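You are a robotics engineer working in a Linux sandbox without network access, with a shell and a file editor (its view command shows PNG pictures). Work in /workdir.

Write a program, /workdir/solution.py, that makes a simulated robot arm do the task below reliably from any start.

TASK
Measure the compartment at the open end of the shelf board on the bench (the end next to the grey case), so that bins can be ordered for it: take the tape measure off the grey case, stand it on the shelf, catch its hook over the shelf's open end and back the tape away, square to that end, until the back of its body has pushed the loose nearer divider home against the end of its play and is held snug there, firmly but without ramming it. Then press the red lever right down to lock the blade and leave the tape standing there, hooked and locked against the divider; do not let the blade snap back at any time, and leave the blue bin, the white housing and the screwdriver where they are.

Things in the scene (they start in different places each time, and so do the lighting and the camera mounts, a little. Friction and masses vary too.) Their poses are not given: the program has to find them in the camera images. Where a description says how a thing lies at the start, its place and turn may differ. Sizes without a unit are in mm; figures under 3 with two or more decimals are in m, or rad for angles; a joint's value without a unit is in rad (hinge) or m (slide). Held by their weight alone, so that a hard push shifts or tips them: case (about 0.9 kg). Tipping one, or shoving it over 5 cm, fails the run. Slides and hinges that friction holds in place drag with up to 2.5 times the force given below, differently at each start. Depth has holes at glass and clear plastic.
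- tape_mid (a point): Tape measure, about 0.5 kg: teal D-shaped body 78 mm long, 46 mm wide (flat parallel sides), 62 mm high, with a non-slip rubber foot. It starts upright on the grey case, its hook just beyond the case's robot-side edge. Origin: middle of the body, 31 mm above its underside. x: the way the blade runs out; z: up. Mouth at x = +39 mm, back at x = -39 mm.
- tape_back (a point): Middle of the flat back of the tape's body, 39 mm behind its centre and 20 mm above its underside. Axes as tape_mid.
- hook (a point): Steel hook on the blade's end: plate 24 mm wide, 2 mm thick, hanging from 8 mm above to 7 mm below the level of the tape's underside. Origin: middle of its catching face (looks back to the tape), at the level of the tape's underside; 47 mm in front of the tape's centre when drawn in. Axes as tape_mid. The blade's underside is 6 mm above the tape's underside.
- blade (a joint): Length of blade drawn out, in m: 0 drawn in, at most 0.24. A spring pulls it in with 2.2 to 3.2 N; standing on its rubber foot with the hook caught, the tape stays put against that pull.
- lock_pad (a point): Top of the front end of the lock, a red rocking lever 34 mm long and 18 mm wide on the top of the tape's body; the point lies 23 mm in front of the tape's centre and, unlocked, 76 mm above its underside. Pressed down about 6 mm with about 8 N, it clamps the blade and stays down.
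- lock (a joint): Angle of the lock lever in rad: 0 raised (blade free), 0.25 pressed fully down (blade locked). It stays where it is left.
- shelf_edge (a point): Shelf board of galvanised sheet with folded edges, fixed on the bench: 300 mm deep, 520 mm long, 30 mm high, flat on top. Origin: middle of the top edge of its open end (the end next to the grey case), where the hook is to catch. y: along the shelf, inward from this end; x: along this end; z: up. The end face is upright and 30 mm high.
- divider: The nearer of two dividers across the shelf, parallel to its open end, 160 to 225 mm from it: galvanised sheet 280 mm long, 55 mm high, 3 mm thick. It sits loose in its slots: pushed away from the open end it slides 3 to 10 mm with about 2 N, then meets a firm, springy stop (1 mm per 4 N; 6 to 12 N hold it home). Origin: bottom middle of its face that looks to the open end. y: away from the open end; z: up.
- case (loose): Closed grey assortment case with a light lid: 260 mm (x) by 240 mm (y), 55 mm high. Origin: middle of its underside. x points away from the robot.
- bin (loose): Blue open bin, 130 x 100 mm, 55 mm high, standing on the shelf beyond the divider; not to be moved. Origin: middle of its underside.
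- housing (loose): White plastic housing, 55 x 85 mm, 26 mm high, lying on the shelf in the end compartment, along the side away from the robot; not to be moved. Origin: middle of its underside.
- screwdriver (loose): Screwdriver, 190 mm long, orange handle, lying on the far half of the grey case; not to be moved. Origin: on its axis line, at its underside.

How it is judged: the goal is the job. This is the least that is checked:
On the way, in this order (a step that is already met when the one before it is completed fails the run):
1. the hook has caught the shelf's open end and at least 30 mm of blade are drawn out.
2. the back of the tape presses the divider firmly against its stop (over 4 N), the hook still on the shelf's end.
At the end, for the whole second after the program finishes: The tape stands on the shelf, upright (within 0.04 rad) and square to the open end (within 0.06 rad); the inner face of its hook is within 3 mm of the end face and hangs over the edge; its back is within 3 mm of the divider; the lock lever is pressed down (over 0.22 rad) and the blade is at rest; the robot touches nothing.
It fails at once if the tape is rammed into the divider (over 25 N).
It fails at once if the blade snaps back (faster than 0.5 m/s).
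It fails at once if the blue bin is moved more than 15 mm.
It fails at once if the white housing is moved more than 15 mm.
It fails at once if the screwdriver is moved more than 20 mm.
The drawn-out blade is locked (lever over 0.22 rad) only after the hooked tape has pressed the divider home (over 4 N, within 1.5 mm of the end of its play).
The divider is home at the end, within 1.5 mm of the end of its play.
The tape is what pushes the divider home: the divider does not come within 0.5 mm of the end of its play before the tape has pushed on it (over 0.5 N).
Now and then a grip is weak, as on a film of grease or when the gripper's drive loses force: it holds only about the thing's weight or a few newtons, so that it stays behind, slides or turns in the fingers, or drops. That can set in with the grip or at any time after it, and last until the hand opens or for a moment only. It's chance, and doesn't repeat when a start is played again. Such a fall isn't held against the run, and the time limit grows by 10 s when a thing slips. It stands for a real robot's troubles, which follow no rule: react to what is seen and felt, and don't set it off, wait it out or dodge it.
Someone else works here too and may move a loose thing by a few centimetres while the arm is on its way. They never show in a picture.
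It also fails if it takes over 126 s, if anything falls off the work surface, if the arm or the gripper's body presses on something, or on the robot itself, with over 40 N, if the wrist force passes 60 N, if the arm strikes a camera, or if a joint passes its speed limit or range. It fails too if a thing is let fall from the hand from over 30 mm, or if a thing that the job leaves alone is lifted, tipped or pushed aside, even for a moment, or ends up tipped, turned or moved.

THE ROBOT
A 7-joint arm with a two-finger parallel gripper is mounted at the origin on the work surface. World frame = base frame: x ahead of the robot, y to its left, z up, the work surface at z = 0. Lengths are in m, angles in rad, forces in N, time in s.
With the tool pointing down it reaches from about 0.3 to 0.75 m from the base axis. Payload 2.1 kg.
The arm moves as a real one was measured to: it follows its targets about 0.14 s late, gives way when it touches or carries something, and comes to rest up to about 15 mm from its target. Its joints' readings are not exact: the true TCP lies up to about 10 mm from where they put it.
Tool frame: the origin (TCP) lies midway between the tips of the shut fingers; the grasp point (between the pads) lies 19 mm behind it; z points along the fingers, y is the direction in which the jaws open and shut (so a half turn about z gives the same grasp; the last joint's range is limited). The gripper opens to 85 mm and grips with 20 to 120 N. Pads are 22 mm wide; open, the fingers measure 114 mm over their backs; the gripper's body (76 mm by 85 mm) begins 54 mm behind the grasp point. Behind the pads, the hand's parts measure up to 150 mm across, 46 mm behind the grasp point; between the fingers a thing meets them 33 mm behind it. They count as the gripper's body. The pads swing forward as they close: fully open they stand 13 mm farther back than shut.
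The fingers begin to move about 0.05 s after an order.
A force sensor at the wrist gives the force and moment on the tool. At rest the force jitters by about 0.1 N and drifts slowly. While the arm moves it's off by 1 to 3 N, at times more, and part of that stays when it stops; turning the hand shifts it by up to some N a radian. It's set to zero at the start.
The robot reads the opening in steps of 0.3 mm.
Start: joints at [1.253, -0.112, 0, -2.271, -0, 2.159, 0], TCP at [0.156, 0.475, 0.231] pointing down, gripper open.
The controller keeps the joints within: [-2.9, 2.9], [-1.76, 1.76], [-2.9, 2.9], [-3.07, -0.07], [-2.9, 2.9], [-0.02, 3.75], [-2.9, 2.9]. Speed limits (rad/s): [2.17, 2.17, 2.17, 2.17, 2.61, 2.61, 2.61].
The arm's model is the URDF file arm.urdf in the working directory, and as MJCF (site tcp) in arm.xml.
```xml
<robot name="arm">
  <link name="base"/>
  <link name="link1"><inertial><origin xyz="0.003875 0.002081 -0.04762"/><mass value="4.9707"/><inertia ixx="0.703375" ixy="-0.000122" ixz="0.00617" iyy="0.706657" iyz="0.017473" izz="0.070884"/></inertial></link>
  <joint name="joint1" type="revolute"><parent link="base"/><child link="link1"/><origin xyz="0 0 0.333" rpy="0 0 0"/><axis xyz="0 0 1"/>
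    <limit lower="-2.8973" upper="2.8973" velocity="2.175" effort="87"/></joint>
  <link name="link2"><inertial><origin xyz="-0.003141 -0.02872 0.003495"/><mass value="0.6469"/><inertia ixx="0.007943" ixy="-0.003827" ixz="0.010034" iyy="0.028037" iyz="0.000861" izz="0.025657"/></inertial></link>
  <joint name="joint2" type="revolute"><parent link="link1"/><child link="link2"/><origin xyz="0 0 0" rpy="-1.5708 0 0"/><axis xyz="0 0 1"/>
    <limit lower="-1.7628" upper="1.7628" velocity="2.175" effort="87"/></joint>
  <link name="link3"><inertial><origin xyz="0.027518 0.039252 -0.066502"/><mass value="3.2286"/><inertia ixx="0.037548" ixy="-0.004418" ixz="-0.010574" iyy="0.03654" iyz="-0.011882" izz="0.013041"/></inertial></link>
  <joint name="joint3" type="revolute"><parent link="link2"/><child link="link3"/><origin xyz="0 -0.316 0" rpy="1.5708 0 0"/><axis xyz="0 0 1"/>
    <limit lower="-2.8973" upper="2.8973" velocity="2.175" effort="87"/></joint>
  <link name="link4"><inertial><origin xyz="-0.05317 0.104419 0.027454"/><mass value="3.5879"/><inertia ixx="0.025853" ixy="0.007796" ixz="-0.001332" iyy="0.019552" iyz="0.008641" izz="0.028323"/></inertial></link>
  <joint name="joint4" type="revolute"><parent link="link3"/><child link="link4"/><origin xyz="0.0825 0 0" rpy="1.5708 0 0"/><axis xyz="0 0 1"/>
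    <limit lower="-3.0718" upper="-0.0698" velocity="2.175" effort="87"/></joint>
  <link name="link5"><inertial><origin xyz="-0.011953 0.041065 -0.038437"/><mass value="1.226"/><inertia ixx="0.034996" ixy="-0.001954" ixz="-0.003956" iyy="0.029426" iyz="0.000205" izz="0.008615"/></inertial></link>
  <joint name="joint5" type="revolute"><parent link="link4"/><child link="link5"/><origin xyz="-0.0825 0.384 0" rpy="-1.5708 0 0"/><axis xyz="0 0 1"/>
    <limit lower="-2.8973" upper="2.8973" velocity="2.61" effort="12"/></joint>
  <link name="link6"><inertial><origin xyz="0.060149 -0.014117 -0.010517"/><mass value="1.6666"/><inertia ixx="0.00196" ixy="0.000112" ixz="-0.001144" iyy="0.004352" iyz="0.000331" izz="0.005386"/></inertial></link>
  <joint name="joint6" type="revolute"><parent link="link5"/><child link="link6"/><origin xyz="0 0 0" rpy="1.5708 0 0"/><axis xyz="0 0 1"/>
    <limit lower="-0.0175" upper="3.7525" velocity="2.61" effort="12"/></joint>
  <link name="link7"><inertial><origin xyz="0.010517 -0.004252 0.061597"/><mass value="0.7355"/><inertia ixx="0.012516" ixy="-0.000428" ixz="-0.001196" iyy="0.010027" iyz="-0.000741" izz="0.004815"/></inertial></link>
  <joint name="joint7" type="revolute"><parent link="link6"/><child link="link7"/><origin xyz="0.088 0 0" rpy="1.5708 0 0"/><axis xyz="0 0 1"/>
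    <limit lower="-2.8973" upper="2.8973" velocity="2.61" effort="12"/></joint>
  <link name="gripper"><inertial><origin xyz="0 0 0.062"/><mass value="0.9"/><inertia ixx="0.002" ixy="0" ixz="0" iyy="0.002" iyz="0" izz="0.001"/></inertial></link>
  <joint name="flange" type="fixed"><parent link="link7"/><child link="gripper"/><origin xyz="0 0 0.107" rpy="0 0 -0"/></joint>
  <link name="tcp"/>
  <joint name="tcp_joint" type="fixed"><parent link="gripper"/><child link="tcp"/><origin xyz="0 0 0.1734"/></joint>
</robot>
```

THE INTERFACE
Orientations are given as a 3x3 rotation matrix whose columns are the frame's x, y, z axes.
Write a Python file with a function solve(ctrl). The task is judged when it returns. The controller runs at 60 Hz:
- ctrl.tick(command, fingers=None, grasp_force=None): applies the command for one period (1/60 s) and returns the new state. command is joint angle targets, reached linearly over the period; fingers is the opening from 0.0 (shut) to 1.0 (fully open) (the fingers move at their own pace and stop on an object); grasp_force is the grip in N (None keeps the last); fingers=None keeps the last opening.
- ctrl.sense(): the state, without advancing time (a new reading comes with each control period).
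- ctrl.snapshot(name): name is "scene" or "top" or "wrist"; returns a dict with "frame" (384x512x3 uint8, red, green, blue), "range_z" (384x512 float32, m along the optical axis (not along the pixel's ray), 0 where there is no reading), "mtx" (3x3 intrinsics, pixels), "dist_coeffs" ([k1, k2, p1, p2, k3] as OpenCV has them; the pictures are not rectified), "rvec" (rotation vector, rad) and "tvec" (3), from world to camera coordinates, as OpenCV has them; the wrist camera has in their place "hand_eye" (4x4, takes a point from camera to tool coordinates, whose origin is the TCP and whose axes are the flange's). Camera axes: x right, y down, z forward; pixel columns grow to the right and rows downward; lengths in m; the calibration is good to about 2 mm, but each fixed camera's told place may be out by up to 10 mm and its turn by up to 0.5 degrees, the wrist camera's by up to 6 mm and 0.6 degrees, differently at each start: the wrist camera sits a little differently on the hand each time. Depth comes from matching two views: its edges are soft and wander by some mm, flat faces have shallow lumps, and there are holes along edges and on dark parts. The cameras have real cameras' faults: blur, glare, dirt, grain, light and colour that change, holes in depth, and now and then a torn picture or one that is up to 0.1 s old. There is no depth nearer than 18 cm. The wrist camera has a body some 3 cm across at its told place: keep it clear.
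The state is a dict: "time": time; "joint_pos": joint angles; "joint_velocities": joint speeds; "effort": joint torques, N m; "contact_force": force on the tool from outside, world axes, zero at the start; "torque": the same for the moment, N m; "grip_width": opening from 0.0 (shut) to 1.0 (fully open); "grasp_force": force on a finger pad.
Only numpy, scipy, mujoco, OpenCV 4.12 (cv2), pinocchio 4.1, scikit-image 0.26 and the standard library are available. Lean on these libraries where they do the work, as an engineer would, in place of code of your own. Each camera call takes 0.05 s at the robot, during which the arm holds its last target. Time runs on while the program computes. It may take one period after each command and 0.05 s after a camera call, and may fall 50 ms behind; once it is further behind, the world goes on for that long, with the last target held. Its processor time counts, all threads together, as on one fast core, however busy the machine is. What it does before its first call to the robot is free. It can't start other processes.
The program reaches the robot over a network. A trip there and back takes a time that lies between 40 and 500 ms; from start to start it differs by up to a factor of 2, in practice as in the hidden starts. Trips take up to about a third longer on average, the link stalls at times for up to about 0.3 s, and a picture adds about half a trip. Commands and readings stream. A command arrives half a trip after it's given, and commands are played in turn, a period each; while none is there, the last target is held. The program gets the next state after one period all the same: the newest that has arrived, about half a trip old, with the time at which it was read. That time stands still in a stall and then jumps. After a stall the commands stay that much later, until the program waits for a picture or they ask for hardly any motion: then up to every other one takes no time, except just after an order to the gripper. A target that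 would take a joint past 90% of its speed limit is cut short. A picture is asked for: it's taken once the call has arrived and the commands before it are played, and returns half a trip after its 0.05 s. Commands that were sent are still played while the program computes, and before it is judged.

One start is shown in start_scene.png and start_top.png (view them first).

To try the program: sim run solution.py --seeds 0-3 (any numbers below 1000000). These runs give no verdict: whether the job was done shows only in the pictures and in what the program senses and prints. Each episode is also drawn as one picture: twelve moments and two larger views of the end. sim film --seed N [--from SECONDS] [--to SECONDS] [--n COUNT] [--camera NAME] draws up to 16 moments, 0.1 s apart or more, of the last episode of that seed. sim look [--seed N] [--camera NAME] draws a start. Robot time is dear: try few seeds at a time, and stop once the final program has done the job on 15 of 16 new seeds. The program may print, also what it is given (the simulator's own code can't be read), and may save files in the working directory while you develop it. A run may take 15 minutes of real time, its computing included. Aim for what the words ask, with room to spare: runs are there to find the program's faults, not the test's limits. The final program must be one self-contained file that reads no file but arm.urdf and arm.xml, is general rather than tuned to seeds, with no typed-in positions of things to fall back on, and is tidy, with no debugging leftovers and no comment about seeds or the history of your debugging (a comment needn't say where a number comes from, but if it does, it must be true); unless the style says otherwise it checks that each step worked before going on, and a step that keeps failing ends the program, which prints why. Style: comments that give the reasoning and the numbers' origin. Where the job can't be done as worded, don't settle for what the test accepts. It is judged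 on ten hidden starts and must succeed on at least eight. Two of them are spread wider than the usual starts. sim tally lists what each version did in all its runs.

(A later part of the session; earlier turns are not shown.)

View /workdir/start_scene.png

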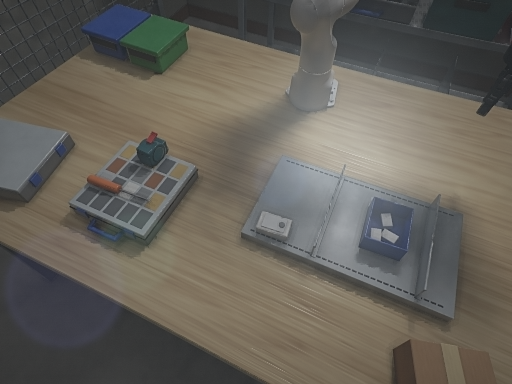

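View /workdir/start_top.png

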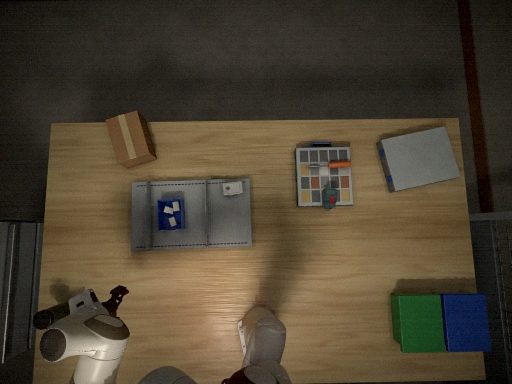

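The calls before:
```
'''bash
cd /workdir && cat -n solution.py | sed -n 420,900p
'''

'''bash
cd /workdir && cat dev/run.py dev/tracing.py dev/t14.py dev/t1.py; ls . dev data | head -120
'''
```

```text
   420	    low, high = np.percentile(shelf.coords(view.points[top])[1], [0.3, 99.7])
   421	    if abs(high - low - SHELF_DEPTH) < 0.015:  # both sides are in view
   422	        shelf.edge += (low + high) / 2 * shelf.across
   423	    shelf.edge[2] = view.bench + SHELF_HEIGHT
   424	    return shelf
   425	
   426	
   427	def find_divider(view, shelf, lane=0.0):
   428	    """Distance from the open end to the divider's face, taken on both sides of the tape's lane."""
   429	    s, t = shelf.coords(view.points)
   430	    above = view.height - SHELF_HEIGHT
   431	    beside = (np.abs(t - lane) > 0.033) & (np.abs(t - lane) < 0.077)
   432	    # 160 to 225 mm plus its play, with a margin. The height band lies over the 26 mm housing.
   433	    face = s[(above > 0.030) & (above < 0.048) & beside & (s > 0.14) & (s < 0.26)]
   434	    if len(face) < 40:
   435	        return None
   436	    return np.median(face[face < np.percentile(face, 10) + 0.008])  # the nearest face, not the bin
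   437	
   438	
   439	def find_lane(view, shelf, length):
   440	    """The lane nearest the shelf's middle that leaves 30 mm on either side of the tape."""
   441	    s, t = shelf.coords(view.points)
   442	    above = view.height - SHELF_HEIGHT
   443	    things = (above > 0.012) & (above < 0.035) & (s > 0.005) & (s < length - 0.015) & (np.abs(t) < SHELF_DEPTH / 2)
   444	    taken = t[ndimage.binary_opening(things, iterations=3)]
   445	    for lane in sorted(0.005 * np.arange(-16, 17), key=abs):
   446	        if not np.any(np.abs(taken - lane) < TAPE_WIDTH / 2 + 0.03):
   447	            return lane
   448	    return None
   449	
   450	
   451	def match_lever(view, p, R, locked=False):
   452	    """How the lever's outline lies off a tape at (p, R): shift along, shift across, turn.
   453	
   454	    None if it is not within about 6 mm. This needs no depth, so it also works in the hand, and
   455	    edges are sharper in colour. Glare can turn the lever white, but leaves its rim red.
   456	    """
   457	    rgb = cv2.GaussianBlur(view.frame.astype(np.float32), (0, 0), 1.0)
   458	    red = (rgb[..., 0] - rgb[..., 1]) / (rgb[..., 0].mean() + 1)
   459	    swing = 0.0 if locked else LEVER_SWING
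   460	    half = np.array([0, LEVER_WIDTH / 2, 0])
   461	    side = LEVER_REAR + np.outer(np.linspace(0, 0.028, 10), [1, 0, swing])
   462	    front = LEVER_FRONT - locked * 0.006 * UP + np.outer(np.linspace(-0.6, 0.6, 10), half)
   463	    edges = np.array([side + half, side - half, front])
   464	    inward = 0.0008 * np.array([[(0, -1, 0)], [(0, 1, 0)], [(-1, 0, 0)]])
   465	    probes = np.array([edges + inward, edges - inward])
   466	
   467	    best = np.zeros(3)
   468	    for reach in ((0.006, 0.006, 0.24), (0.001, 0.001, 0.06), (0.0003, 0.0003, 0.015)):
   469	        grid = best + reach * np.stack(np.meshgrid(*[np.linspace(-1, 1, 11)] * 3), axis=-1).reshape(-1, 3)
   470	        # The turn is about the lever's middle, so that it does not mix with the sideways shift.
   471	        middle = (LEVER_FRONT + LEVER_REAR) / 2
   472	        turned = np.einsum("gij,abcj->gabci", turn(grid[:, 2:] * UP), probes - middle) + middle
   473	        inside, outside = np.moveaxis(view.sample(red, (turned + (grid * [1, 1, 0])[:, None, None, None]) @ R.T + p), 1, 0)
   474	        contrast = (inside - outside).mean(axis=2)
   475	        k = np.argmax(contrast.sum(axis=1))
   476	        best = grid[k]
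   477	    # Each edge of the true lever shows 0.1 or more of the picture's mean red level.
   478	    return best if contrast[k].min() > 0.04 and np.abs(best[:2]).max() < 0.0065 else None
   479	
   480	
   481	def profile_distance_map():
   482	    """Signed distance to the side profile on a 0.25 mm grid, the origin at cell (400, 400)."""
   483	    inside = np.zeros((800, 800), np.uint8)
   484	    cv2.fillPoly(inside, [np.round(TAPE_PROFILE * 4000 + 400).astype(np.int32)], 1)
   485	    return (ndimage.distance_transform_edt(1 - inside) - ndimage.distance_transform_edt(inside)) / 4000
   486	
   487	
   488	PROFILE_DISTANCE = profile_distance_map()
   489	
   490	
   491	def distance_to_body(local):
   492	    d = np.array([ndimage.map_coordinates(PROFILE_DISTANCE, local.T[[2, 0]] * 4000 + 400, order=1, mode="nearest"),
   493	                  np.abs(local[:, 1]) - TAPE_WIDTH / 2])
   494	    return np.linalg.norm(np.maximum(d, 0), axis=0) + np.minimum(d.max(axis=0), 0)
   495	
   496	
   497	def find_blocks(view, support):
   498	    """Plan outlines (as points on a 2 mm grid) of tape-sized things that stand on a support."""
   499	    xy = view.points[(view.height > support + 0.04) & (view.height < 0.16)][:, :2]
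   500	    corner = view.origin[:2] - 0.4
   501	    plan = np.histogram2d(*(xy - corner).T, bins=400, range=[(0, 0.8)] * 2)[0] > 0
   502	    plan = ndimage.binary_fill_holes(ndimage.binary_closing(plan, iterations=2))
   503	    # Opening with a 14 mm disc removes the divider, even where the tape touches it.
   504	    labels, count = ndimage.label(ndimage.binary_opening(plan, disk(3)))
   505	    for label in range(1, count + 1):
   506	        outline = corner + 0.002 * (np.argwhere(labels == label) + 0.5)
   507	        _, short, long = rectangle(outline)
   508	        if abs(np.linalg.norm(short) - TAPE_WIDTH) < 0.012 and abs(np.linalg.norm(long) - 0.074) < 0.018:
   509	            yield outline
   510	
   511	
   512	def fit_tape(view, outline):
   513	    """The standing tape that has this plan outline, or None if the points there fit no tape."""
   514	    middle = outline.mean(axis=0)
   515	    axis = np.linalg.eigh(np.cov(outline.T))[1][:, 1]
   516	    points = view.points[view.height > 0.02]
   517	    offset = (points[:, :2] - middle) @ np.column_stack([axis, [-axis[1], axis[0]]])
   518	    points = points[np.all(np.abs(offset) < [0.042, 0.019], axis=1)]  # not the soft side edges
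   519	    deck = np.percentile(points[:, 2], 55)  # the body's flat top takes up the middle of the range
   520	    body = points[(points[:, 2] > deck - 0.035) & (points[:, 2] < deck + 0.004)]
   521	    body = body[::max(1, len(body) // 400)]
   522	
   523	    def fit(heading):
   524	        """The outline gives the sideways place and the heading; the profile gives the rest."""
   525	        def pose(x):
   526	            R = upright(heading)
   527	            return np.r_[middle, deck] + R @ [x[0], 0, x[1]] - R @ turn([x[3], x[2], 0])[:, 2] * 0.06, R @ turn([x[3], x[2], 0])
   528	
   529	        def misfit(x):
   530	            p, R = pose(x)
   531	            return distance_to_body((body - p) @ R)
   532	
   533	        result = least_squares(misfit, np.zeros(4), loss="cauchy", f_scale=0.0015, x_scale=[1, 1, 25, 25], max_nfev=30)
   534	        return np.mean(np.abs(result.fun) < 0.002), *pose(result.x)
   535	
   536	    share, p, R = max(fit(axis), fit(-axis), key=lambda f: f[0])
   537	    local = (points - p) @ R
   538	    step = local[(local[:, 0] > 0.029) & (local[:, 0] < 0.036), 2]  # the low front tells it from a box
   539	    if share < 0.75 or len(step) < 10 or abs(np.median(step) - 0.0475) > 0.003:
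   540	        return None
   541	    pad = local[np.all(np.abs(local - LEVER_PAD)[:, :2] < [0.004, 0.005], axis=1), 2]
   542	    lever_height = np.median(pad) if len(pad) > 10 else np.nan
   543	    if (off := match_lever(view, p, R, lever_height < LOCKED_HEIGHT)) is not None:
   544	        p, R = p + R[:, 1] * (off[1] - off[2] * (LEVER_FRONT + LEVER_REAR)[0] / 2), R @ turn(off[2] * UP)
   545	    # Propped on its hook the tape tilts by 7 mm in 86 mm, 0.08 rad. Under half of that it stands
   546	    # flat, and the fit's small tilt is taken out about the body's top, where the points were.
   547	    if R[2, 2] > np.cos(0.04):
   548	        return Tape(p + (R[:, 2] - UP) * 0.06, upright(R[:, 0]), True, lever_height)
   549	    return Tape(p, R, False, lever_height)
   550	
   551	
   552	def find_tape(view):
   553	    """The standing tape, by shape alone: glare can wash out all its colours."""
   554	    outlines = [outline for support in (CASE_HEIGHT, SHELF_HEIGHT, 0.0) for outline in find_blocks(view, support)]
   555	    return next((tape for outline in outlines if (tape := fit_tape(view, outline))), None)
   556	
   557	
   558	def find_blade_skew(view, shelf, tape):
   559	    """Angle of the drawn blade (its top 7 mm over the shelf) from square; None if it is not out."""
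   560	    s, t = shelf.coords(view.points)
   561	    s_tape, t_tape = shelf.coords(tape.p)
   562	    blade = ndimage.binary_opening((np.abs(view.height - SHELF_HEIGHT - 0.0075) < 0.0035)
   563	                                   & (np.abs(t - t_tape) < 0.025) & (s > 0.005) & (s < s_tape - HOOK_FACE))
   564	    s, t = s[blade], t[blade]
   565	    middles = [(a, np.percentile(t[strip], [2, 98]).mean()) for a in np.arange(0.0075, s_tape, 0.005)
   566	               if (strip := np.abs(s - a) < 0.0025).sum() > 10]
   567	    if len(middles) < 4:
   568	        return None
   569	    along, sideways = np.transpose(middles + [(s_tape, t_tape)])
   570	    return theilslopes(sideways, along).slope
   571	
   572	
   573	# ------------------------------------------------------------------------------------ the job
   574	
   575	@dataclass
   576	class Grip:
   577	    p: np.ndarray  # the tape's pose in tool coordinates
   578	    R: np.ndarray
   579	    lever_shift: float = 0.0  # how far along the lever's outline lay off that pose when gripped
   580	
   581	
   582	class Job:
   583	    def __init__(self, ctrl):
   584	        self.arm = Arm(ctrl, Kinematics())
   585	        self.weight, self.drag = TAPE_WEIGHT, BLADE_PULL  # both are measured on the way
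   586	        self.mount = self.view = None
   587	        self.shelf = self.length = self.lane = None
   588	        self.tape = self.case_front = None
   589	        self.grip = None
   590	        self.zero = None  # the force that the wrist would read with an empty hand
   591	
   592	    def say(self, text):
   593	        print(f"{self.arm.state['time']:6.1f} s  {text}")
   594	
   595	    # Looking
   596	
   597	    def find(self, finder):
   598	        """Run finder on a wrist picture, and on a second one in case the first was torn or stale."""
   599	        self.arm.hold(self.arm.SETTLE)
   600	        for _ in range(2):
   601	            picture = self.arm.snapshot("wrist")
   602	            (p, R), hand_eye = self.arm.pose(), picture["hand_eye"]
   603	            try:
   604	                self.view = View(picture, R @ hand_eye[:3, :3], p + R @ (hand_eye[:3, 3] + self.mount), p)
   605	            except ValueError:
   606	                continue
   607	            if (found := finder(self.view)) is not None:
   608	                return found
   609	        return None
   610	
   611	    def find_in_fixed_cameras(self):
   612	        for camera in ("top", "scene") * 2:
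   613	            picture = self.arm.snapshot(camera)
   614	            R = turn(picture["rvec"]).T
   615	            origin = -R @ picture["tvec"]
   616	            try:
   617	                if layout := find_layout(View(picture, R, origin, origin)):
   618	                    return layout
   619	            except ValueError:
   620	                continue
   621	        raise Failure("the fixed cameras do not show the shelf and the tape")
   622	
   623	    def survey(self):
   624	        self.shelf, self.tape = self.find_in_fixed_cameras()
   625	        for _ in range(3):
   626	            self.mount = find_mount_offset(self.arm.snapshot("wrist"))
   627	            if self.mount is not None:
   628	                break
   629	        else:
   630	            raise Failure("the wrist camera does not show the finger pads")
   631	
   632	        def measure(view):
   633	            shelf = find_shelf(view, self.shelf)
   634	            length = shelf and find_divider(view, shelf)
   635	            lane = length and find_lane(view, shelf, length)
   636	            return None if lane is None else (shelf, length, lane)
   637	
   638	        # From here both the open end and the divider's face are in view, clear of the fingers.
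   639	        for inward, height in ((0.13, 0.16), (0.15, 0.20)):
   640	            self.arm.move(self.shelf.edge + inward * self.shelf.inward + height * UP,
   641	                          upright(-self.shelf.inward) @ TOOL_ON_TAPE, 0.3)
   642	            if found := self.find(measure):
   643	                self.shelf, self.length, self.lane = found
   644	                self.say(f"the divider stands {self.length * 1e3:.0f} mm from the open end")
   645	                return
   646	        raise Failure("cannot make out the open end, the divider and a free lane between them")
   647	
   648	    def inspect(self):
   649	        """Find the tape from close above, or from higher up if it is not where it should be."""
   650	        arm = self.arm
   651	        for _ in range(3):
   652	            R = upright(self.tape.R[:, 0])
   653	            for height in (VIEW_HEIGHT, 0.22):
   654	                # The hand keeps over the dividers and the case, and within its reach.
   655	                p = self.tape.p + height * UP
   656	                p[2] = max(p[2], VIEW_HEIGHT)
   657	                p[:2] *= min(1.0, 0.72 / np.linalg.norm(p[:2]))
   658	                arm.move(p, R @ TOOL_ON_TAPE, 0.3)
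   659	                if tape := self.find(find_tape):
   660	                    break
   661	            else:
   662	                raise Failure("cannot find the tape standing; it may have fallen over")
   663	            seen_squarely = (height == VIEW_HEIGHT and np.linalg.norm(tape.p - self.tape.p) < 0.04
   664	                             and tape.R[:, 0] @ R[:, 0] > np.cos(0.5))
   665	            self.tape = tape
   666	            if seen_squarely:
   667	                return
   668	        raise Failure("the tape is somewhere else in every picture")
   669	
   670	    def confirm_place(self):
   671	        """Too near for depth, check by the lever's colour that nobody has moved the tape."""
   672	        if self.find(lambda view: match_lever(view, self.tape.p, self.tape.R)) is None:
   673	            raise Retry("the tape is no longer where it was seen")
   674	
   675	    # Holding
   676	
   677	    def tape_between_jaws(self):
   678	        return abs(self.arm.gap() - TAPE_WIDTH) < 0.005
   679	
   680	    def grip_is_firm(self):
   681	        return self.tape_between_jaws() and self.arm.state["grasp_force"] > 0.75 * GRIP_FORCE
   682	
   683	    def sits_as_gripped(self):
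   684	        def lever_unmoved(view):
   685	            off = match_lever(view, *self.held_pose())
   686	            return off if off is not None and abs(off[0] - self.grip.lever_shift) < SLIP_SHIFT else None
   687	
   688	        return self.find(lever_unmoved) is not None and self.grip_is_firm()
   689	
   690	    def carried(self):
   691	        return (self.zero - self.arm.force(12))[2]
   692	
   693	    def held_pose(self):
   694	        p, R = self.arm.pose()
   695	        R = self.view.level @ R
   696	        return p + R @ self.grip.p, R @ self.grip.R
   697	
   698	    def tool_for(self, p, R):
   699	        """The tool pose, as the joint readings have it, that gives the held tape this pose."""
   700	        R = R @ self.grip.R.T
   701	        return p - R @ self.grip.p, self.view.level.T @ R
   702	
   703	    def approach(self, point):
   704	        """Lower the open fingers round the tape, after a last look from just over the lever."""
   705	        arm, tape = self.arm, self.tape
   706	        if tape.lever_height < LOCKED_HEIGHT:
   707	            raise Failure("the lock lever is already down, so the blade cannot be drawn")
   708	        arm.move(tape.p + tape.R @ [point[0], 0, LEVER_PAD[2]], tape.R @ TOOL_ON_TAPE)
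   709	        self.confirm_place()
   710	        zero = arm.force()
   711	        if not arm.move(tape.p + tape.R @ point, speed=0.03, stop=lambda: (arm.force() - zero)[2] > 4):
   712	            raise Retry("the fingers met something on the way down")
   713	
   714	    def grasp(self):
   715	        arm, tape = self.arm, self.tape
   716	        arm.relax()
   717	        # The pads swing down as they shut, so the last 10 mm are taken slowly.
   718	        for arm.fingers in np.r_[np.linspace(arm.fingers, 0.66, 18), np.linspace(0.66, 0.5, 36)]:
   719	            arm.tick()
   720	            if arm.fingers * JAW_SPAN > TAPE_WIDTH + 0.005:
   721	                self.zero = arm.force()
   722	        arm.fingers = 0.0
   723	        self.confirm_place()
   724	        if not self.grip_is_firm():
   725	            raise Retry(f"the jaws hold {arm.gap() * 1e3:.0f} mm with {arm.state['grasp_force']:.0f} N")
   726	        # The pads centre and align the tape, which leaves its place along them and its pitch.
   727	        p, R = arm.pose()
   728	        R = self.view.level @ R
   729	        heading = tape.R[:, 0] @ R
   730	        self.grip = Grip((tape.p - p) @ R * [1, 0, 1],
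   731	                         turn([0, np.arctan2(heading[2], -heading[0]), 0]) @ TOOL_ON_TAPE)
   732	        if (off := match_lever(self.view, *self.held_pose())) is None:
   733	            raise Retry("the tape is not in line with the fingers")
   734	        self.grip.lever_shift = off[0]
   735	        arm.adopt_pose()
   736	
   737	    def touch_down(self, reach, speed):
   738	        arm = self.arm
   739	        arm.push_point = self.grip.p
   740	        if not arm.advance(-UP, reach, speed, arm.force(), 3.0) and self.carried() > self.weight / 2:
   741	            raise Failure("found nothing to stand the tape on")
   742	
   743	    def release(self, opening=1.0):
   744	        """Stand the tape on its foot and open without letting the arm's spring jerk the hand."""
   745	        arm = self.arm
   746	        if arm.lift:
   747	            arm.load(-3.0, arm.push * [1, 1, 0], 0.4)  # pressed down a little, the rubber foot grips
   748	        arm.rest()
   749	        arm.adopt_pose()
   750	        if np.linalg.norm(arm.push) > self.drag + 1:
   751	            arm.load(arm.lift, self.drag * unit(arm.push), 0.5)
   752	        arm.fingers = opening
   753	        arm.load(0.0, seconds=0.25)
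   754	        arm.rest()
   755	        arm.adopt_pose()
   756	        arm.free = arm.FREE
   757	
   758	    def withdraw(self):
   759	        """Back the open fingers out along their own length, past the lever."""
   760	        self.arm.move(self.arm.p - 0.055 * self.arm.R[:, 2], speed=0.08)
   761	
   762	    # From the case to the shelf
   763	
   764	    def lift(self):
   765	        arm = self.arm
   766	        # Low, so that a drop is a short one: the hook clears the case by 11 mm.
   767	        rise = max(self.tape.p[2], CASE_HEIGHT) + HOOK_DROP + 0.011 - self.tape.p[2]
   768	        arm.load(self.weight)
   769	        arm.move(arm.p + rise * UP, speed=0.05)
   770	        if not self.sits_as_gripped():
   771	            self.give_up_grip("the tape slipped as it was lifted")
   772	        # After a move the wrist is off by about as much as the tape's weight can vary.
   773	        self.weight = np.clip((self.carried() + TAPE_WEIGHT) / 2, 4.0, 6.0)
   774	        arm.load(self.weight, seconds=0.1)
   775	
   776	    def give_up_grip(self, reason):
   777	        if self.tape_between_jaws():
   778	            self.touch_down(0.09, 2 * FEEL_SPEED)
   779	        raise Retry(reason)
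   780	
   781	    def set_down_spot(self):
   782	        return self.shelf.edge + SET_DOWN * self.shelf.inward + self.lane * self.shelf.across
   783	
   784	    def carry(self):
   785	        """Bring the tape over its spot. False if it has shifted in the fingers on the way.
   786	
   787	        It is turned first and then travels lengthwise, for dropped while moving sideways it
   788	        falls over. The path follows the case's front edge, away from the screwdriver.
   789	        """
   790	        arm = self.arm
   791	        start = self.held_pose()[0]
   792	        for goal in (start, np.r_[self.set_down_spot()[:2], start[2]]):
   793	            p, R = self.tool_for(goal, upright(-self.shelf.inward))
   794	            for _ in range(3):
   795	                via = p + self.case_front * max(0.0, (arm.p - p) @ self.case_front)
   796	                if arm.move(p, R, 0.15, lambda: self.carried() < self.weight / 3 or not self.tape_between_jaws(), via):
   797	                    break
   798	                self.tape = Tape(*self.held_pose(), self.tape.flat)  # where to look if it has dropped
   799	                if not self.sits_as_gripped() and (self.carried() < self.weight / 2 or not self.tape_between_jaws()):
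   800	                    self.give_up_grip("the tape slipped out of the fingers")
   801	            else:
   802	                raise Failure("the tape's weight keeps coming off the wrist")
   803	        unmoved = self.sits_as_gripped()
   804	        self.tape = Tape(*self.held_pose(), self.tape.flat)
   805	        if not unmoved and (self.carried() < self.weight / 2 or not self.tape_between_jaws()):
   806	            self.give_up_grip("the tape slipped out of the fingers")
   807	        return unmoved
   808	
   809	    def stand(self, unmoved):
   810	        """Stand the tape on the shelf, aiming by the picture just taken from over the spot."""
   811	        arm = self.arm
   812	        self.shelf = find_shelf(self.view, self.shelf) or self.shelf
   813	        self.lane = max(self.lane, find_lane(self.view, self.shelf, self.length) or 0.0, key=abs)
   814	        spot, attitude = self.set_down_spot(), upright(-self.shelf.inward)
   815	        arm.adopt_pose()
   816	        if unmoved:
   817	            hanging = arm.force()
   818	            if arm.move(*self.tool_for(spot + 0.005 * UP, attitude), 0.04, lambda: (arm.force() - hanging)[2] > 3):
   819	                arm.hold(0.3)
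   820	                self.touch_down(0.02, FEEL_SPEED)
   821	        else:
   822	            self.touch_down(0.06, 2 * FEEL_SPEED)
   823	        arm.load(-3.0, seconds=0.3)
   824	        arm.rest()
   825	        p = self.held_pose()[0]
   826	        self.tape = Tape(p, attitude, self.tape.flat)
   827	        # A hook caught on top of the shelf, or a tape that has slid down, shows in the height.
   828	        if not unmoved or not self.tape.flat or abs(p[2] - spot[2]) > 0.003:
   829	            raise Retry("the tape does not sit true in the fingers")
   830	        self.say("the tape stands on the shelf")
   831	
   832	    # On the shelf
   833	
   834	    def ready_to_draw(self):
   835	        """Flat on the shelf and already hooked (never lift it then), or in place for hooking."""
   836	        s, t = self.shelf.coords(self.tape.p)
   837	        square = -self.tape.R[:, 0] @ self.shelf.inward
   838	        if not (self.tape.flat and abs(self.tape.p[2] - self.shelf.edge[2]) < 0.005 and s > 0.012):
   839	            return False
   840	        return square > np.cos(0.3) and (s > HOOK_FACE or abs(t - self.lane) < 0.015)
   841	
   842	    def back(self):
   843	        """Distance from the open end to the held tape's back."""
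   844	        return self.shelf.coords(self.held_pose()[0])[0] + TAPE_BACK
   845	
   846	    def pull(self):
   847	        return (self.zero - self.arm.force()) @ self.shelf.inward
   848	
   849	    def watch_hook(self):
   850	        """A slack grip leaves the tape's weight on the shelf and lets the unloaded hand rise."""
   851	        p, R = self.held_pose()
   852	        hook = p + R[:, 0] * max(self.shelf.coords(p)[0], HOOK_FACE)
   853	        if self.carried() < self.weight - 4.2 or hook[2] - self.shelf.edge[2] > 0.003 or not self.grip_is_firm():
   854	            self.tape = Tape(p, R)
   855	            raise Retry("the grip gave way while the tape was backed away")
   856	
   857	    def back_away(self, goal, speed, limit):
   858	        """Back the tape towards goal. True if the resistance reached limit first."""
   859	        resisted = self.arm.advance(self.shelf.inward, goal - self.back(), speed, self.zero, limit, self.watch_hook)
   860	        unmoved = self.sits_as_gripped()
   861	        self.tape = Tape(*self.held_pose())
   862	        if not unmoved:
   863	            raise Retry("the tape slipped while it was backed away")
   864	        return resisted
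   865	
   866	    def draw(self):
   867	        arm = self.arm
   868	        hooked = self.back() > TAPE_BACK + HOOK_FACE
   869	        arm.push_point = self.grip.p + self.grip.R @ (0.01 * UP)  # between the blade and the back's middle
   870	        arm.load(self.weight - FOOT_LOAD, hooked * BLADE_PULL * self.shelf.inward)
   871	        arm.move(*self.tool_for(self.held_pose()[0], upright(-self.shelf.inward) @ turn([0, NOSE_DOWN, 0])))
   872	        arm.relax()
   873	        arm.free = arm.KEEP_PITCH
   874	        # One halt with 40 mm of blade out, to check the hook, and one just short of the divider.
   875	        for goal in (TAPE_BACK + HOOK_FACE + 0.04, self.length - 0.004):
   876	            if goal - self.back() > 0.012:
   877	                if self.back_away(goal, DRAW_SPEED, 15.0):
   878	                    raise Retry("something held the tape back short of the divider")
   879	                if self.pull() < BLADE_PULL / 3:
   880	                    raise Retry("the blade does not pull, so the hook has not caught")
   881	                self.drag = np.clip(self.pull(), BLADE_PULL - 0.5, BLADE_PULL + 3)
   882	        self.say(f"hooked and drawn; blade and foot drag with {self.drag:.1f} N")
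   883	
   884	    def push_home(self):
   885	        for _ in range(3):
   886	            # The play (10 mm), the stop (3 mm) and the arm's own give (20 mm) fit into 35 mm.
   887	            if not self.back_away(self.length + 0.035, FEEL_SPEED, self.drag + HOME_FORCE):
   888	                raise Retry("the divider's stop was not felt")
   889	            force, travel = self.pull() - self.drag, self.back() - self.length
   890	            if force > 7:  # the divider slides with 5 N at most, so only its stop holds this much
   891	                if not -0.001 < travel < 0.018:
   892	                    raise Retry("the tape stopped where the divider cannot be")
   893	                self.say(f"the divider is home with {force:.1f} N")
   894	                return
   895	        raise Retry("the push on the divider does not hold")
   896	
   897	    def ease_off(self):
   898	        """Unwind the stop, which would otherwise kick tape and divider back when the jaws open.
   899	
   900	        The joints' friction keeps about 2 N on the divider, little enough for the foot to hold.
```

```text
import sys,traceback; sys.path.insert(0,'/workdir/dev'); sys.path.insert(0,'/workdir')
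from rec import Rec
import solution, importlib.util as u; sp=u.spec_from_file_location("tr","/workdir/dev/tracing.py"); tr=u.module_from_spec(sp); sp.loader.exec_module(tr)
def solve(ctrl):
    c=Rec(ctrl); tr.install(c)
    try: solution.solve(c)
    except Exception: print(traceback.format_exc())
    c.save('r')
import numpy as np, solution as S
from scipy.spatial.transform import Rotation
def install(c):
    J=S.Job
    def wrap(name,after):
        f=getattr(J,name)
        def g(self,*a,**k):
            c.mark(name)
            try: r=f(self,*a,**k)
            except S.Retry as e:
                if not getattr(e,'seen',0): e.seen=1; print('%6.1f   !!! %s | carried %.1f gf %.0f gap %.4f'%(self.arm.state['time'],e,self.carried() if self.zero is not None else 0,self.arm.state['grasp_force'],self.arm.gap()))
                raise
            if after: print('%6.1f     %s %s'%(self.arm.state['time'],name,after(self,r)))
            return r
        setattr(J,name,g)
    def lev(s,r):
        p=S.find_lever(s.view,s.grip.lever); hp,R=s.held_pose()
        return '%s %s gf %.0f carried %.1f pull %.1f back %.4f z %.4f nd %.4f'%(r,None if p is None else (p.mean(0)-s.grip.lever).round(2),s.arm.state['grasp_force'],s.carried(),s.pull(),s.back(),hp[2]-s.shelf.edge[2],-R[2,0])
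    def conf(s,r):
        e=s.tape.p+s.tape.R@S.LEVER_MIDDLE; return ((s.view.on_plane(r,e)-e)@s.tape.R*1e3).round(1)
    wrap('sits_as_gripped',lev); wrap('confirm_place',conf)
    wrap('inspect',lambda s,r:'%s %s %s %.4f'%(s.tape.p.round(4),Rotation.from_matrix(s.tape.R).as_euler('ZYX').round(3),s.tape.flat,s.tape.lever_height))
    wrap('survey',lambda s,r:'%s %s lane %s mount %s trip %.2f'%(s.shelf.edge.round(3),s.shelf.inward.round(3),s.lane,s.mount*1e3,s.arm.trip))
    wrap('grasp',lambda s,r:'%s %s'%((s.grip.p*1e3).round(1),(s.arm.force()-s.zero).round(1)))
    wrap('fault',lambda s,r:'%s back %.4f div %s skew %s'%(r,s.shelf.coords(s.tape.p)[0]+.039,S.find_divider(s.view,s.shelf,s.shelf.coords(s.tape.p)[1]),S.find_blade_skew(s.view,s.shelf,s.tape)))
    for n in('approach','lift','carry','stand','release','draw','back_away','push_home','lock','withdraw','touch_down'): wrap(n,None)
import sys; sys.path.insert(0,'dev')
from t1 import *
import solution as N, solution_v2 as V, inspect as I
src=I.getsource(N.match_lever).replace("    return best if","    CON.append(contrast[k].min())\n    return best if"); N.CON=[]; exec(src,N.__dict__); match_lever=N.match_lever
np.set_printoptions(precision=4,suppress=True,linewidth=200)
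D=[];TT=[];E=[];C=[];H=[];Y=[]
for f in sorted(glob.glob('old/[rs]_*')+glob.glob('data/[rs]_*')):
    S=pickle.load(open(f,'rb'))['snaps']; m=find_mount_offset(S[1][1]); tp=None; L=find_layout(mk(*S[0][:3])); first=True; ref=None
    for i,x in enumerate(S):
        if i<2 or x[0]!='wrist': continue
        p,R=kin.pose(x[2]['joint_pos']); he=x[1]['hand_eye']; args=(x[1],R@he[:3,:3],p+R@(he[:3,3]+m),p); v=View(*args); R=v.level@R
        if i==2: sh=find_shelf(v,L[0])
        if x[2]['grip_width']>.9 and (tp is None or p[2]-tp.p[2]>.11):
            t0=time.time(); a=find_tape(v); TT.append(time.time()-t0); b=V.find_tape(V.View(*args))
            if a and first: first=False; C.append((a.p-L[1].p)[:2])
            if (a is None)!=(b is None): print(f,i,'new',a and (a.p,a.flat,a.lever_height),'old',b and b.p)
            elif a: D.append(np.r_[(a.p-b.p)@b.R*1e3,Rotation.from_matrix(b.R.T@a.R).as_rotvec(),1e3*(a.lever_height-b.lever_height)])
            if a and sh.coords(a.p)[0]>.1: Y.append([a.R[:,0]@sh.across,a.lever_height,sh.coords(a.p)[0]+.039-find_divider(v,sh)])
            tp=a; ref=None
        elif tp and ref is None:
            t0=time.time(); r=match_lever(v,tp.p,tp.R); dt=time.time()-t0
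            if r is None: print(f,i,'no match',x[2]['grip_width'])
            else: E.append(r)
            if x[2]['grip_width']<.6: g=(tp.p-p)@R*[1,0,1]; ref=match_lever(v,p+R@g,R@TOOL_ON_TAPE)[0]
        elif tp:
            r=match_lever(v,p+R@g,R@TOOL_ON_TAPE)
            if r is None or abs(r[0]-ref)>.012: g=g+[.018,0,-.008]; r=match_lever(v,p+R@g,R@TOOL_ON_TAPE); print(f,i,'lost' if r is None else 'regrip'); ref=r[0] if r is not None else ref
            else: H.append(abs(r[0]-ref)*1e3)
D=np.array(D); print(len(D),np.nanmean(D,0),np.nanstd(D,0),np.nanmax(abs(D),0),'time',np.mean(TT),np.max(TT),dt); E=np.array(E)
print('confirm',np.percentile(E,[0,10,50,90,100],axis=0).T); print('hand',len(H),np.sort(H)[-15:]); print('contrast',np.sort(N.CON)[:30].round(2),len(N.CON))
Y=np.array(Y); print('yaw',Y[:,0].mean(),Y[:,0].std(),'lever',np.sort(Y[:,1]),'gap',np.percentile(Y[:,2],[0,10,50,90,100]))
import sys,pickle,glob,time; sys.path.insert(0,'.')
from solution import *
kin=Kinematics(); rows=[]
def mk(n,s,st,mount=np.zeros(3)):
    if n!='wrist':
        R=turn(s['rvec']).T; o=-R@s['tvec']; return View(s,R,o,o)
    p,R=kin.pose(st['joint_pos']); he=s['hand_eye']; return View(s,R@he[:3,:3],p+R@(he[:3,3]+mount),p)
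if __name__=='__main__':
  for f in glob.glob('data/p1*'):
    d=pickle.load(open(f,'rb')); S=d['snaps']
    for i in (1,0):
        t0=time.time(); v=mk(*S[i][:3]); L=find_layout(v); print(L,time.time()-t0)
    t0=time.time(); m=find_mount_offset(S[2][1]); print(m,time.time()-t0)
    for i in range(2,6):
        t0=time.time(); v=mk(*S[i][:3],m); t1=time.time(); sh=find_shelf(v,L[0]); dv=find_divider(v,sh); print(sh,dv,find_lane(v,sh,.16),t1-t0,time.time()-t1)
    for i in (6,7,8):
        v=mk(*S[i][:3],m); t0=time.time(); find_tape(v); print(time.time()-t0)
    rows.append(np.hstack([np.clip(v.rgb[...,::-1]*150,0,255),np.dstack([v.teal*1200,(v.teal>.06)*80,v.red*600]).clip(0,255)]))
  cv2.imwrite('m.png',np.vstack(rows))
.:
arm.urdf
arm.xml
data
dev
looks
m.png
m2.png
m24.png
old
pics
solution.py
start_scene.png
start_top.png
w.png
w24.png

data:
p0_13374711.pkl
p0_13375456.pkl
p1_2201089.pkl
p1_8101533.pkl
p2_8522024.pkl

dev:
a1.py
a2.py
a3.py
a4.py
base.py
fit.py
fit2.py
locks
look0.py
pads.py
plot.py
probe0.py
probe1.py
probe2.py
prof.py
rec.py
run.py
runslip.py
scen.json
solution_v1.py
solution_v2.py
t1.py
t10.py
t11.py
t12.py
t13.py
t14.py
t2.py
t3.py
t4.py
t5.py
t6.py
t7.py
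t8.py
t9.py
tracing.py
v1.py
v2.py
weak.py
```

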